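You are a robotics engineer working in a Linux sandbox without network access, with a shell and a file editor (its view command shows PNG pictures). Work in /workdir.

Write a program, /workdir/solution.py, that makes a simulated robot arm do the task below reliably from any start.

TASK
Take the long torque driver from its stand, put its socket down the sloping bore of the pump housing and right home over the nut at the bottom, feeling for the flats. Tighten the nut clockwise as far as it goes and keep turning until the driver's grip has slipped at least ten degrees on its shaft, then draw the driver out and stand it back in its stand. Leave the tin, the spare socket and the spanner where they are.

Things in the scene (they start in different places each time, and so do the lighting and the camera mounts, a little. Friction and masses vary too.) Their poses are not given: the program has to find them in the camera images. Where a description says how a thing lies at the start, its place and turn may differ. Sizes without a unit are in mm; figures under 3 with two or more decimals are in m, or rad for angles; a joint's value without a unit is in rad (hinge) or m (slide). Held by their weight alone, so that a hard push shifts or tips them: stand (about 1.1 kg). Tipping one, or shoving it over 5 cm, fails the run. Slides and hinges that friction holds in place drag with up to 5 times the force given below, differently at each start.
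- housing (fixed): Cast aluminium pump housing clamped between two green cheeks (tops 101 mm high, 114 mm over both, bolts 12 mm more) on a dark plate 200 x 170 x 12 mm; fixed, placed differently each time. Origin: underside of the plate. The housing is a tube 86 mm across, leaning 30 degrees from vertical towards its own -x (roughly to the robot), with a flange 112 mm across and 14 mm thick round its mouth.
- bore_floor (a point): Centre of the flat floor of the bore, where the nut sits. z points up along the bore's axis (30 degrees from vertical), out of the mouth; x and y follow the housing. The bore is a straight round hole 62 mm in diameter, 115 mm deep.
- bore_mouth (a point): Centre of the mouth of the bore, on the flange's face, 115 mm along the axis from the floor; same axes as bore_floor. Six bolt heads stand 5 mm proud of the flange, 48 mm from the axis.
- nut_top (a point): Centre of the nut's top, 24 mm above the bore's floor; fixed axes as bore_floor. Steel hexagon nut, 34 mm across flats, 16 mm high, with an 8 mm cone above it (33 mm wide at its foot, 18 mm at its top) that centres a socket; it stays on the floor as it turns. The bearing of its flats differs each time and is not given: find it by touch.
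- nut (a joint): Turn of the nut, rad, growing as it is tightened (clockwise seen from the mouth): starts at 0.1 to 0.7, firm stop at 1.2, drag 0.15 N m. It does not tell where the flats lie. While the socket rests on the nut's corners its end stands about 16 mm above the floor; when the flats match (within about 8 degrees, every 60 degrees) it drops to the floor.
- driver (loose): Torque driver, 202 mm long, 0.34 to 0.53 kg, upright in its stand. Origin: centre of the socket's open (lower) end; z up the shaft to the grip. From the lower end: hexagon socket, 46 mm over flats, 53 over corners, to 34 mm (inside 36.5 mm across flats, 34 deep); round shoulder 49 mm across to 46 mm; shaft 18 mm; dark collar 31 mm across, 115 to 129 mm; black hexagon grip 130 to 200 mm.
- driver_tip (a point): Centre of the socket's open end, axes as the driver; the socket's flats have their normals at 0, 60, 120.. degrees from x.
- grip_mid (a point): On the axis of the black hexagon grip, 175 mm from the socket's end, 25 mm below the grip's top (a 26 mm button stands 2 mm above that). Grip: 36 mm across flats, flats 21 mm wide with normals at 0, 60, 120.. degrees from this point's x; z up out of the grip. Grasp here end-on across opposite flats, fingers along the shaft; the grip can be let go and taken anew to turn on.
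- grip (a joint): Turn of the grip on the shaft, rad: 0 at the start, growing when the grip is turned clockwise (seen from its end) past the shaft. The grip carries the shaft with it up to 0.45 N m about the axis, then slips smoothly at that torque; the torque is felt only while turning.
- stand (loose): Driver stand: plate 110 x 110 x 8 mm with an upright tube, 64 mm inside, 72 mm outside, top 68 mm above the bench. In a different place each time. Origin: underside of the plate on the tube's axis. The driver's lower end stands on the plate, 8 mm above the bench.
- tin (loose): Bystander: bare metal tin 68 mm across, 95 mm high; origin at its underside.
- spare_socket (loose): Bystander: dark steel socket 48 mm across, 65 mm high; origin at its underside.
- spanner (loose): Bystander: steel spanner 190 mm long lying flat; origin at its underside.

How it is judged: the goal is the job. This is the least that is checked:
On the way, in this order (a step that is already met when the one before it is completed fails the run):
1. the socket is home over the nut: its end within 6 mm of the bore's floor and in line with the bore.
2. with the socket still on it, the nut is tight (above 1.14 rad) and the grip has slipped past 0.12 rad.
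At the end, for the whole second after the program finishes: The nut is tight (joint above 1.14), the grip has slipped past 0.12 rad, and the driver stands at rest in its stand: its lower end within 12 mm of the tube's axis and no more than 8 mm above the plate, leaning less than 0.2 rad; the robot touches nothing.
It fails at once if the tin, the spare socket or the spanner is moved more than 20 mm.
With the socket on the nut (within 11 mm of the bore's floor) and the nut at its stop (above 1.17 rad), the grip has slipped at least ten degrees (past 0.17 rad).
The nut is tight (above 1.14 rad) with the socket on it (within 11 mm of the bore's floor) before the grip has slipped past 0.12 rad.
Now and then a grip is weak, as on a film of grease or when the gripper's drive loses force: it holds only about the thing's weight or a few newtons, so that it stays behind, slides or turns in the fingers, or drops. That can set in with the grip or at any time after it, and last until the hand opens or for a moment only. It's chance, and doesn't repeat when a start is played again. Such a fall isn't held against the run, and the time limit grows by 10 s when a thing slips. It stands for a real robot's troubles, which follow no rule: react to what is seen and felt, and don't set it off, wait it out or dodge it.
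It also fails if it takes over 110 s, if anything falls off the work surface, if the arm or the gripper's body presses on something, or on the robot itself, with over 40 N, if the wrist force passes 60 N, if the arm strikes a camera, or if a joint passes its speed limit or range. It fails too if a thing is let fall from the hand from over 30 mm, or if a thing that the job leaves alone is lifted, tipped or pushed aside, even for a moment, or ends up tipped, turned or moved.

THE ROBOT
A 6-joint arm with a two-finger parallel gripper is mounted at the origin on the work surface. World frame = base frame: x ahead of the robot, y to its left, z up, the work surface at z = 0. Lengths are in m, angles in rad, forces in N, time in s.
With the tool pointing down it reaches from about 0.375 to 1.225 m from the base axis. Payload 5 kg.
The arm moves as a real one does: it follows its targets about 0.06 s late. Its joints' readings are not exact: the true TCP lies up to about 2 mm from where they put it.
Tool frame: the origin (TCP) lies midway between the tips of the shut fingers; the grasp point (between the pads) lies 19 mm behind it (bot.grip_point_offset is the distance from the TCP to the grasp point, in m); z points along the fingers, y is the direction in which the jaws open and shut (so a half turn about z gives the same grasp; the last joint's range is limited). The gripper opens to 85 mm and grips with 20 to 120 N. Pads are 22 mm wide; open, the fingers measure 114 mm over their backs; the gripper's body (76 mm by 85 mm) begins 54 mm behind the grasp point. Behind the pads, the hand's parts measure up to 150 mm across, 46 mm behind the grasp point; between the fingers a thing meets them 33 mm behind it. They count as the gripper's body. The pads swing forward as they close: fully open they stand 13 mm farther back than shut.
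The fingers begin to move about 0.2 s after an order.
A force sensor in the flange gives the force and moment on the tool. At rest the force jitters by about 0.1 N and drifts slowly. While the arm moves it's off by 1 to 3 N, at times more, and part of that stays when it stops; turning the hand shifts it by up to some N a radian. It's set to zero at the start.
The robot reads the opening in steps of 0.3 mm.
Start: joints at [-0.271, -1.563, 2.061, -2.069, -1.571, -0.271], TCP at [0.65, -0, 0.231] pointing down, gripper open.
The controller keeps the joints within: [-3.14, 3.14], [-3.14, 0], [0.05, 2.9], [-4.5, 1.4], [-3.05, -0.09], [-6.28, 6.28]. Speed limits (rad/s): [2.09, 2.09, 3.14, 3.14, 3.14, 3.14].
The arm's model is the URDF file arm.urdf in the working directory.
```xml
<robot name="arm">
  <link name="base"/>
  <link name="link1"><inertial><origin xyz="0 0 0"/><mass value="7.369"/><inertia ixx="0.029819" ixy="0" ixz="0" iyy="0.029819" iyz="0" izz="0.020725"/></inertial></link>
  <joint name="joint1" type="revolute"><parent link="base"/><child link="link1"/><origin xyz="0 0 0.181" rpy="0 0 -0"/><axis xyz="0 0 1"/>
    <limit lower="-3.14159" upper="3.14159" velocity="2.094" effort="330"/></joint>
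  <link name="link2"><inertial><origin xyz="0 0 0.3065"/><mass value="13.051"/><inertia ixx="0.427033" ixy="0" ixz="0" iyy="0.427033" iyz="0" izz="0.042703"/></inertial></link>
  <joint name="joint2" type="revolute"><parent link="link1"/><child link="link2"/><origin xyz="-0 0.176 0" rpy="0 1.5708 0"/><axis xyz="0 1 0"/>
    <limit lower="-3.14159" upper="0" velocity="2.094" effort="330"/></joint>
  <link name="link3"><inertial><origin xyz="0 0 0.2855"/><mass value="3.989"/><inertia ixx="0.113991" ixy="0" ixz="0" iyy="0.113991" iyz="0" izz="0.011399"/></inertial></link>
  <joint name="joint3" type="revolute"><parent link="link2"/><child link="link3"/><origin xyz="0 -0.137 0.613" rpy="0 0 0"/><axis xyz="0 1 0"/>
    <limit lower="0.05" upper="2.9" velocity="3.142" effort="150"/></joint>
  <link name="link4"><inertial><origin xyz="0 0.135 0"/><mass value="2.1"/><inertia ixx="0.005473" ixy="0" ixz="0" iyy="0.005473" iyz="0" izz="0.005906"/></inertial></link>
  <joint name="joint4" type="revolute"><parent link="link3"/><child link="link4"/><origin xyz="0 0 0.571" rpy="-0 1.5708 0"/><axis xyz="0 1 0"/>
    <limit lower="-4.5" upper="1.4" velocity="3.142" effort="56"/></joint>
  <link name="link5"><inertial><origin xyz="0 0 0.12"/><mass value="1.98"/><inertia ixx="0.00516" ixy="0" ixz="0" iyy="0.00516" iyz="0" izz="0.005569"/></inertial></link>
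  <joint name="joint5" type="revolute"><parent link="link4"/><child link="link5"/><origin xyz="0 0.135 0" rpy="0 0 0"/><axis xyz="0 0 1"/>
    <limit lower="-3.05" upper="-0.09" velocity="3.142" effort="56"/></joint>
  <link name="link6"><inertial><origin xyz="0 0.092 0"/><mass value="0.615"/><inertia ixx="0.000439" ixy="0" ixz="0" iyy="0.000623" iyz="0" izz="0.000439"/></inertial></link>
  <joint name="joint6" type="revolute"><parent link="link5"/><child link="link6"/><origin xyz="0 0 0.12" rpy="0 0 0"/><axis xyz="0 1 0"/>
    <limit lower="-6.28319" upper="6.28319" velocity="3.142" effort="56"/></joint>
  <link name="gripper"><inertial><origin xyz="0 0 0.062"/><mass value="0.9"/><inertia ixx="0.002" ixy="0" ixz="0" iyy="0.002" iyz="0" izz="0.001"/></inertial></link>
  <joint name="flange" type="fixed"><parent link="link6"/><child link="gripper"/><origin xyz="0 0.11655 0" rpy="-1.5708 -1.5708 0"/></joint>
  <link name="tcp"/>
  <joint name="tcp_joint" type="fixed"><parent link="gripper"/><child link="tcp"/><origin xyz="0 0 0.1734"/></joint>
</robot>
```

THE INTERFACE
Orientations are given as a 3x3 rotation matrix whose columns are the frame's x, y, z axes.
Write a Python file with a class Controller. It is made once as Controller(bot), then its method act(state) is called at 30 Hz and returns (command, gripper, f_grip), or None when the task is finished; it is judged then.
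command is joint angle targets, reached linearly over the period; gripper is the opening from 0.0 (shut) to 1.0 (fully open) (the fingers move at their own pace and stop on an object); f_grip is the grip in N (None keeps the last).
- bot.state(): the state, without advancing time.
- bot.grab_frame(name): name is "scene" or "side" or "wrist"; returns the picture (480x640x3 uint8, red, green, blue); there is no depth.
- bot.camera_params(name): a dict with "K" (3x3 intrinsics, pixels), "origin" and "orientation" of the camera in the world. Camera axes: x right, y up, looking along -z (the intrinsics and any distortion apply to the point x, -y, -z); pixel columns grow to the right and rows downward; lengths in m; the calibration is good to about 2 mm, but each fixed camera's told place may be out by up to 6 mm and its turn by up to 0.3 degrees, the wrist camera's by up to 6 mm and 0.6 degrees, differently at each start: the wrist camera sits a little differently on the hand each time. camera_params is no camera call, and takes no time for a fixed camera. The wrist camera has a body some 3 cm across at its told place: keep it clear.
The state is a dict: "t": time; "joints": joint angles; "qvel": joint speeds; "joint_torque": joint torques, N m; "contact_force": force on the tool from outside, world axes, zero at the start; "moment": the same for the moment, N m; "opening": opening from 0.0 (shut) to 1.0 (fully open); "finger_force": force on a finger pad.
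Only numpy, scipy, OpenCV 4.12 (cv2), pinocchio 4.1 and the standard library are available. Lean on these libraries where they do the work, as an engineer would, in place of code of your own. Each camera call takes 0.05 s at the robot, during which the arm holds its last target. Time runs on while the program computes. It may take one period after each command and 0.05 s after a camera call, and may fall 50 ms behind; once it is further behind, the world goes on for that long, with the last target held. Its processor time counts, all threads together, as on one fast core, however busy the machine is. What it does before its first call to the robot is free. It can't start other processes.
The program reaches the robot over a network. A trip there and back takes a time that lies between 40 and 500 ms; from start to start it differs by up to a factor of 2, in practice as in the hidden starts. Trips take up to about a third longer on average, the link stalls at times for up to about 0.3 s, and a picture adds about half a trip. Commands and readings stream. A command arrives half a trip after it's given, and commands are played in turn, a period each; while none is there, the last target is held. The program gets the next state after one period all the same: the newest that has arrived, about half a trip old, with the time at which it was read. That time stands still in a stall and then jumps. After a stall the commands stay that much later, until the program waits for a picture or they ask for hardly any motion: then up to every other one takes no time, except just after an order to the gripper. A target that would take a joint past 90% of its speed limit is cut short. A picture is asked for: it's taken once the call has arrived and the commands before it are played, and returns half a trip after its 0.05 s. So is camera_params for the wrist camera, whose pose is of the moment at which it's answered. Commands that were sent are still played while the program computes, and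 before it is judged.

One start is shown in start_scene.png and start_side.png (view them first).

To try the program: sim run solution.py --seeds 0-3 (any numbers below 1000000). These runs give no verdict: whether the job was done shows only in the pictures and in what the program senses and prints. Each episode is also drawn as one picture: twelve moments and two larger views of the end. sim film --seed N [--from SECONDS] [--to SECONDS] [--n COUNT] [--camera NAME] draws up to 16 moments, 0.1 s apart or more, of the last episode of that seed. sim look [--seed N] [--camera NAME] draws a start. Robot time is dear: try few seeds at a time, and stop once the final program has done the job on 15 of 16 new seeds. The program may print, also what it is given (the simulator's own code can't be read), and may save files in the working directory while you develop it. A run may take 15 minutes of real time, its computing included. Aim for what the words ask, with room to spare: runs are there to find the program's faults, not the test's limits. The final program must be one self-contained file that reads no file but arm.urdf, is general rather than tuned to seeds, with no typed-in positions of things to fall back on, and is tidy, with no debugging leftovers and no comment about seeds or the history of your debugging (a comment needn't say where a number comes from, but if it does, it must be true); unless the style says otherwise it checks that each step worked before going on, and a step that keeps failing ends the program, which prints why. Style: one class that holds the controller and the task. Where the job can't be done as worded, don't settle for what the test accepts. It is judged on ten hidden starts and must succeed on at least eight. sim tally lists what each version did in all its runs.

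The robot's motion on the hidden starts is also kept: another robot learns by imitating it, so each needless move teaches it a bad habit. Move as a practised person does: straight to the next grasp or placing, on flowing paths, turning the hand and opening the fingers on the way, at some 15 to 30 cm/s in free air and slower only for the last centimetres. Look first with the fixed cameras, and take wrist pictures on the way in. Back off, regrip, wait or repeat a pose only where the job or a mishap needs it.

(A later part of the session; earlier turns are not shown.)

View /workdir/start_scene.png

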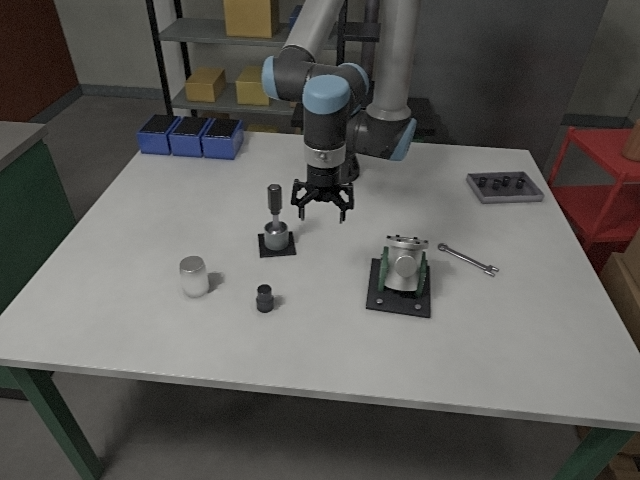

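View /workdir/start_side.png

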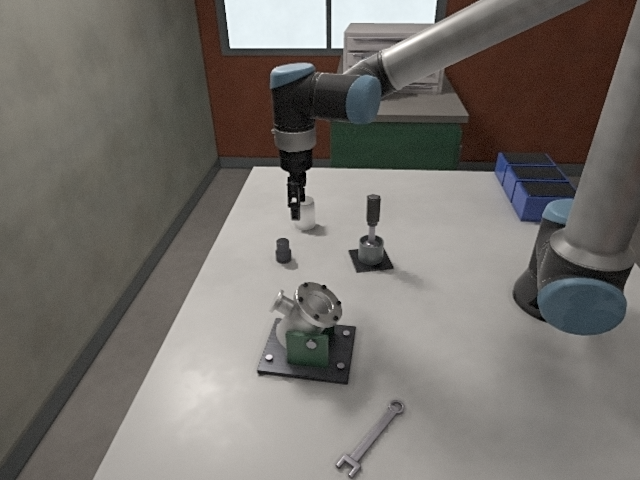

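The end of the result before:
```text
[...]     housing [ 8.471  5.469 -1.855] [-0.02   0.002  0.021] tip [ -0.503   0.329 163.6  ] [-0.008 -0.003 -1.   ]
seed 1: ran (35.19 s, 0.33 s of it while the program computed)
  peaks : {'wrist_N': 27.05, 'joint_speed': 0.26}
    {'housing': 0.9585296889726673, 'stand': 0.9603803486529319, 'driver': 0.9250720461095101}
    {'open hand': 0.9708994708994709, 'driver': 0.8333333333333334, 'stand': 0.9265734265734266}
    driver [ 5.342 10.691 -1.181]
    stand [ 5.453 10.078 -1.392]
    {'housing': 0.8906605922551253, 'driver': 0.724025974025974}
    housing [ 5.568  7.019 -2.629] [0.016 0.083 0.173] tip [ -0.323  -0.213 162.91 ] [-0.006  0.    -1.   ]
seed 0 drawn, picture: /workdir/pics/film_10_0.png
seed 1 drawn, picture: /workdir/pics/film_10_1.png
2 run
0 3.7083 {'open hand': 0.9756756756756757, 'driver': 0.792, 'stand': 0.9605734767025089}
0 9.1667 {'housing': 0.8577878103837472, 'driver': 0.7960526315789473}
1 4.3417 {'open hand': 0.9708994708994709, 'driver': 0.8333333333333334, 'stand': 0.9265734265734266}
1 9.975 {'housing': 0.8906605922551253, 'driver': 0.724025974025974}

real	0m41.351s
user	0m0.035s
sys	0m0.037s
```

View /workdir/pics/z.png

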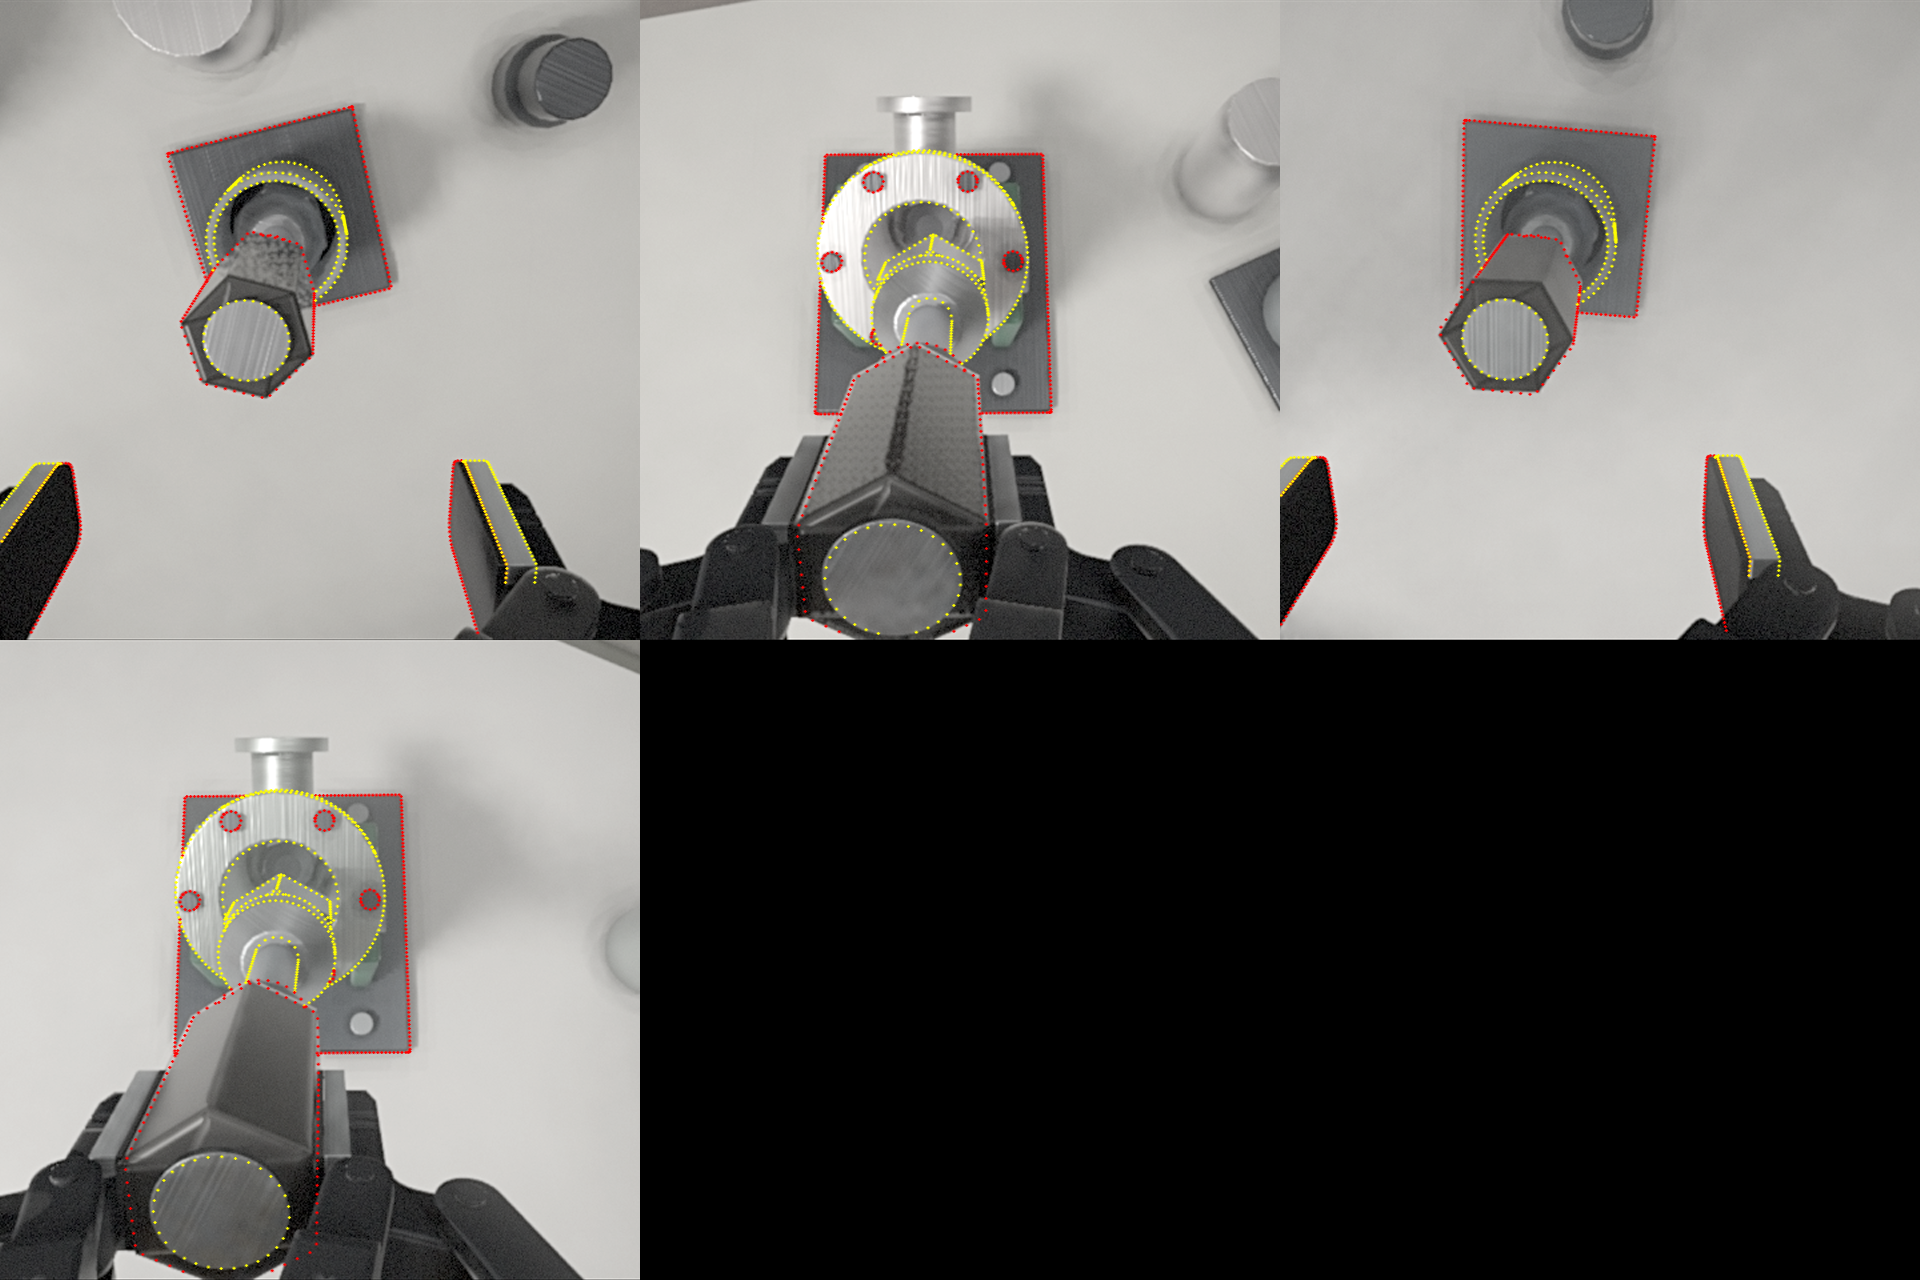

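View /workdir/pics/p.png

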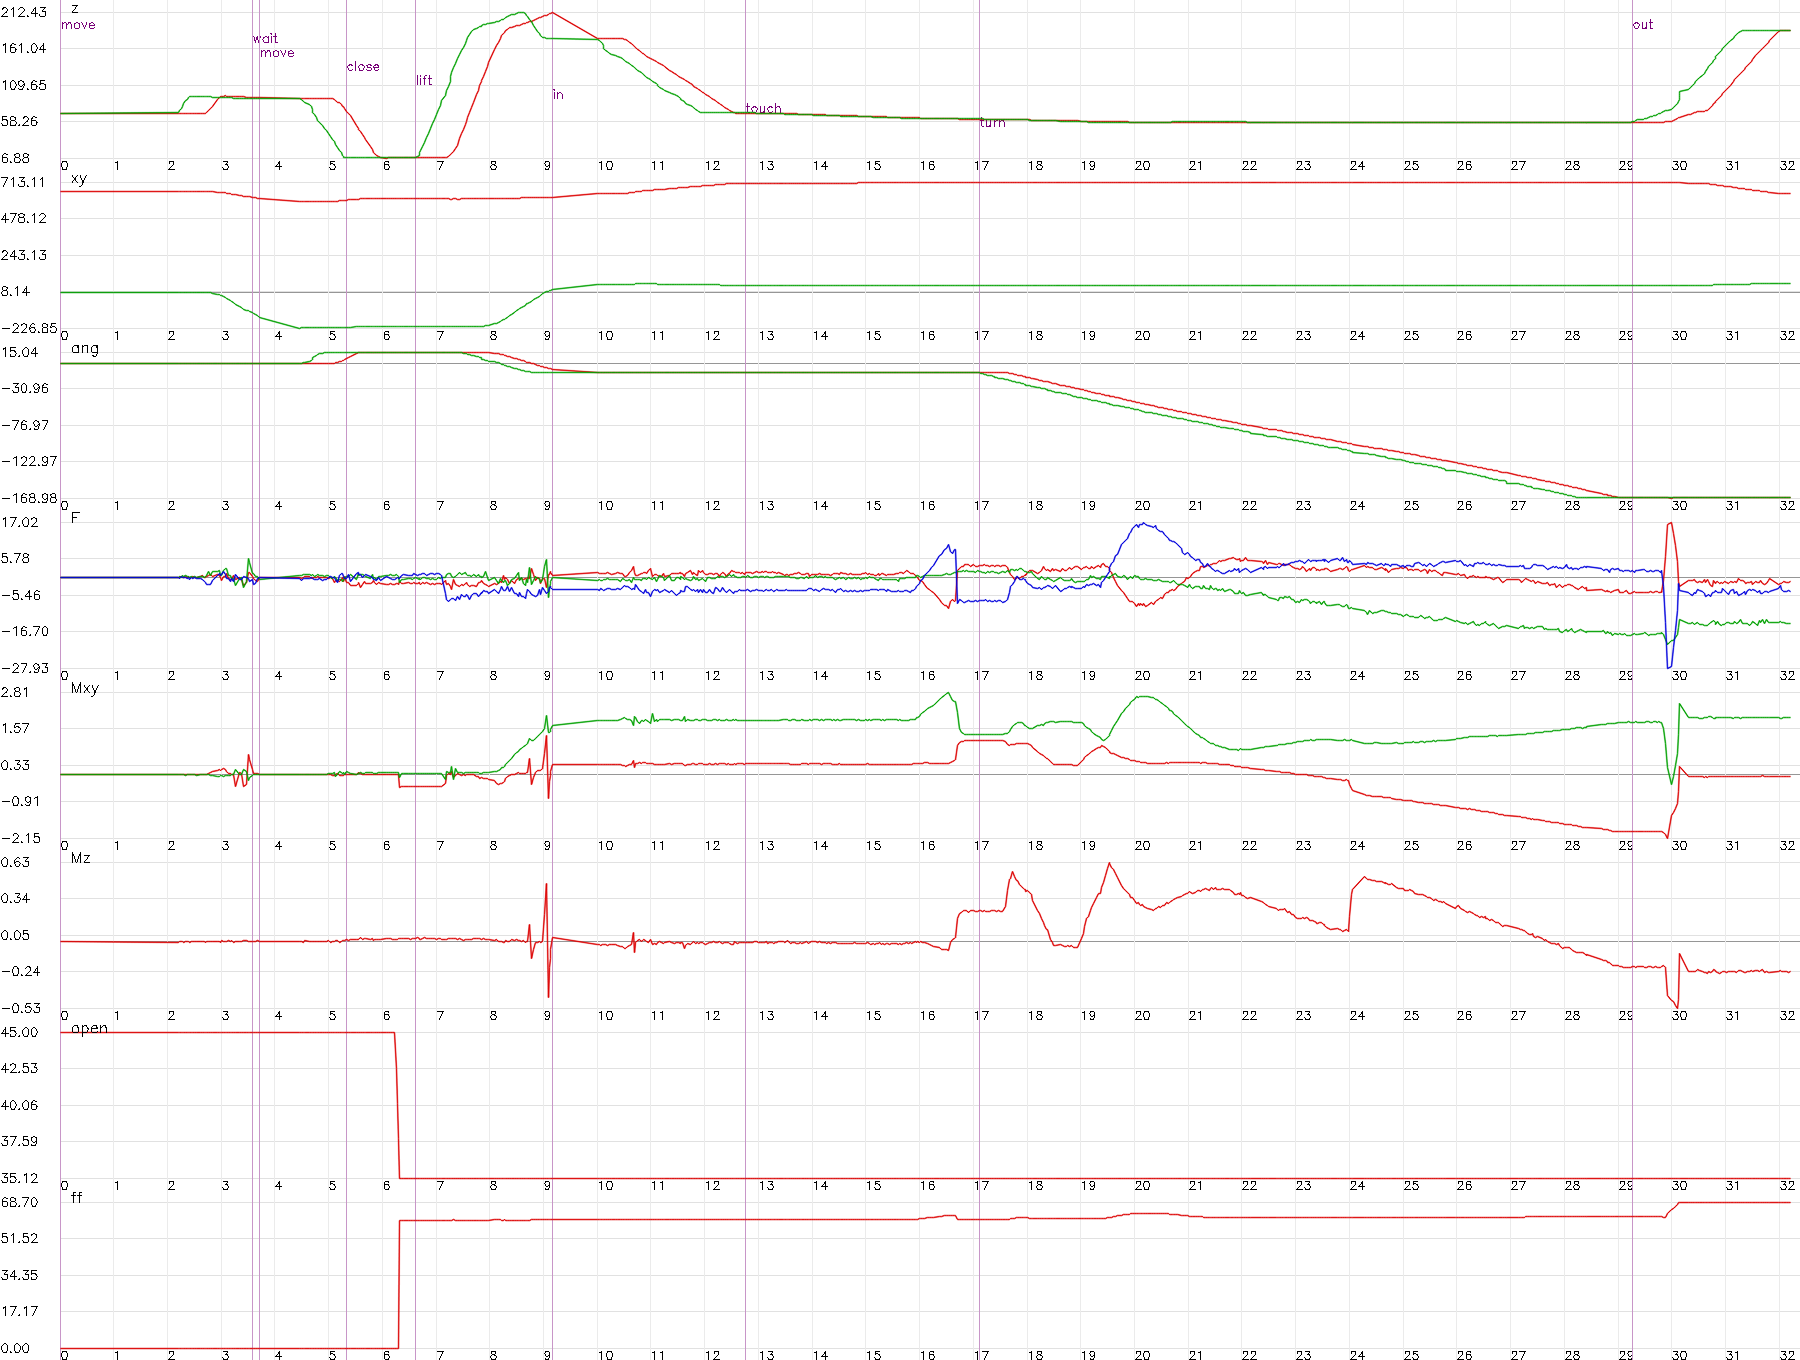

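```bash
cd /workdir; python3 an.py 0 12; cp pics/p.png pics/p0.png; python3 an.py 1 13
```

View /workdir/pics/p0.png

View /workdir/pics/p.png

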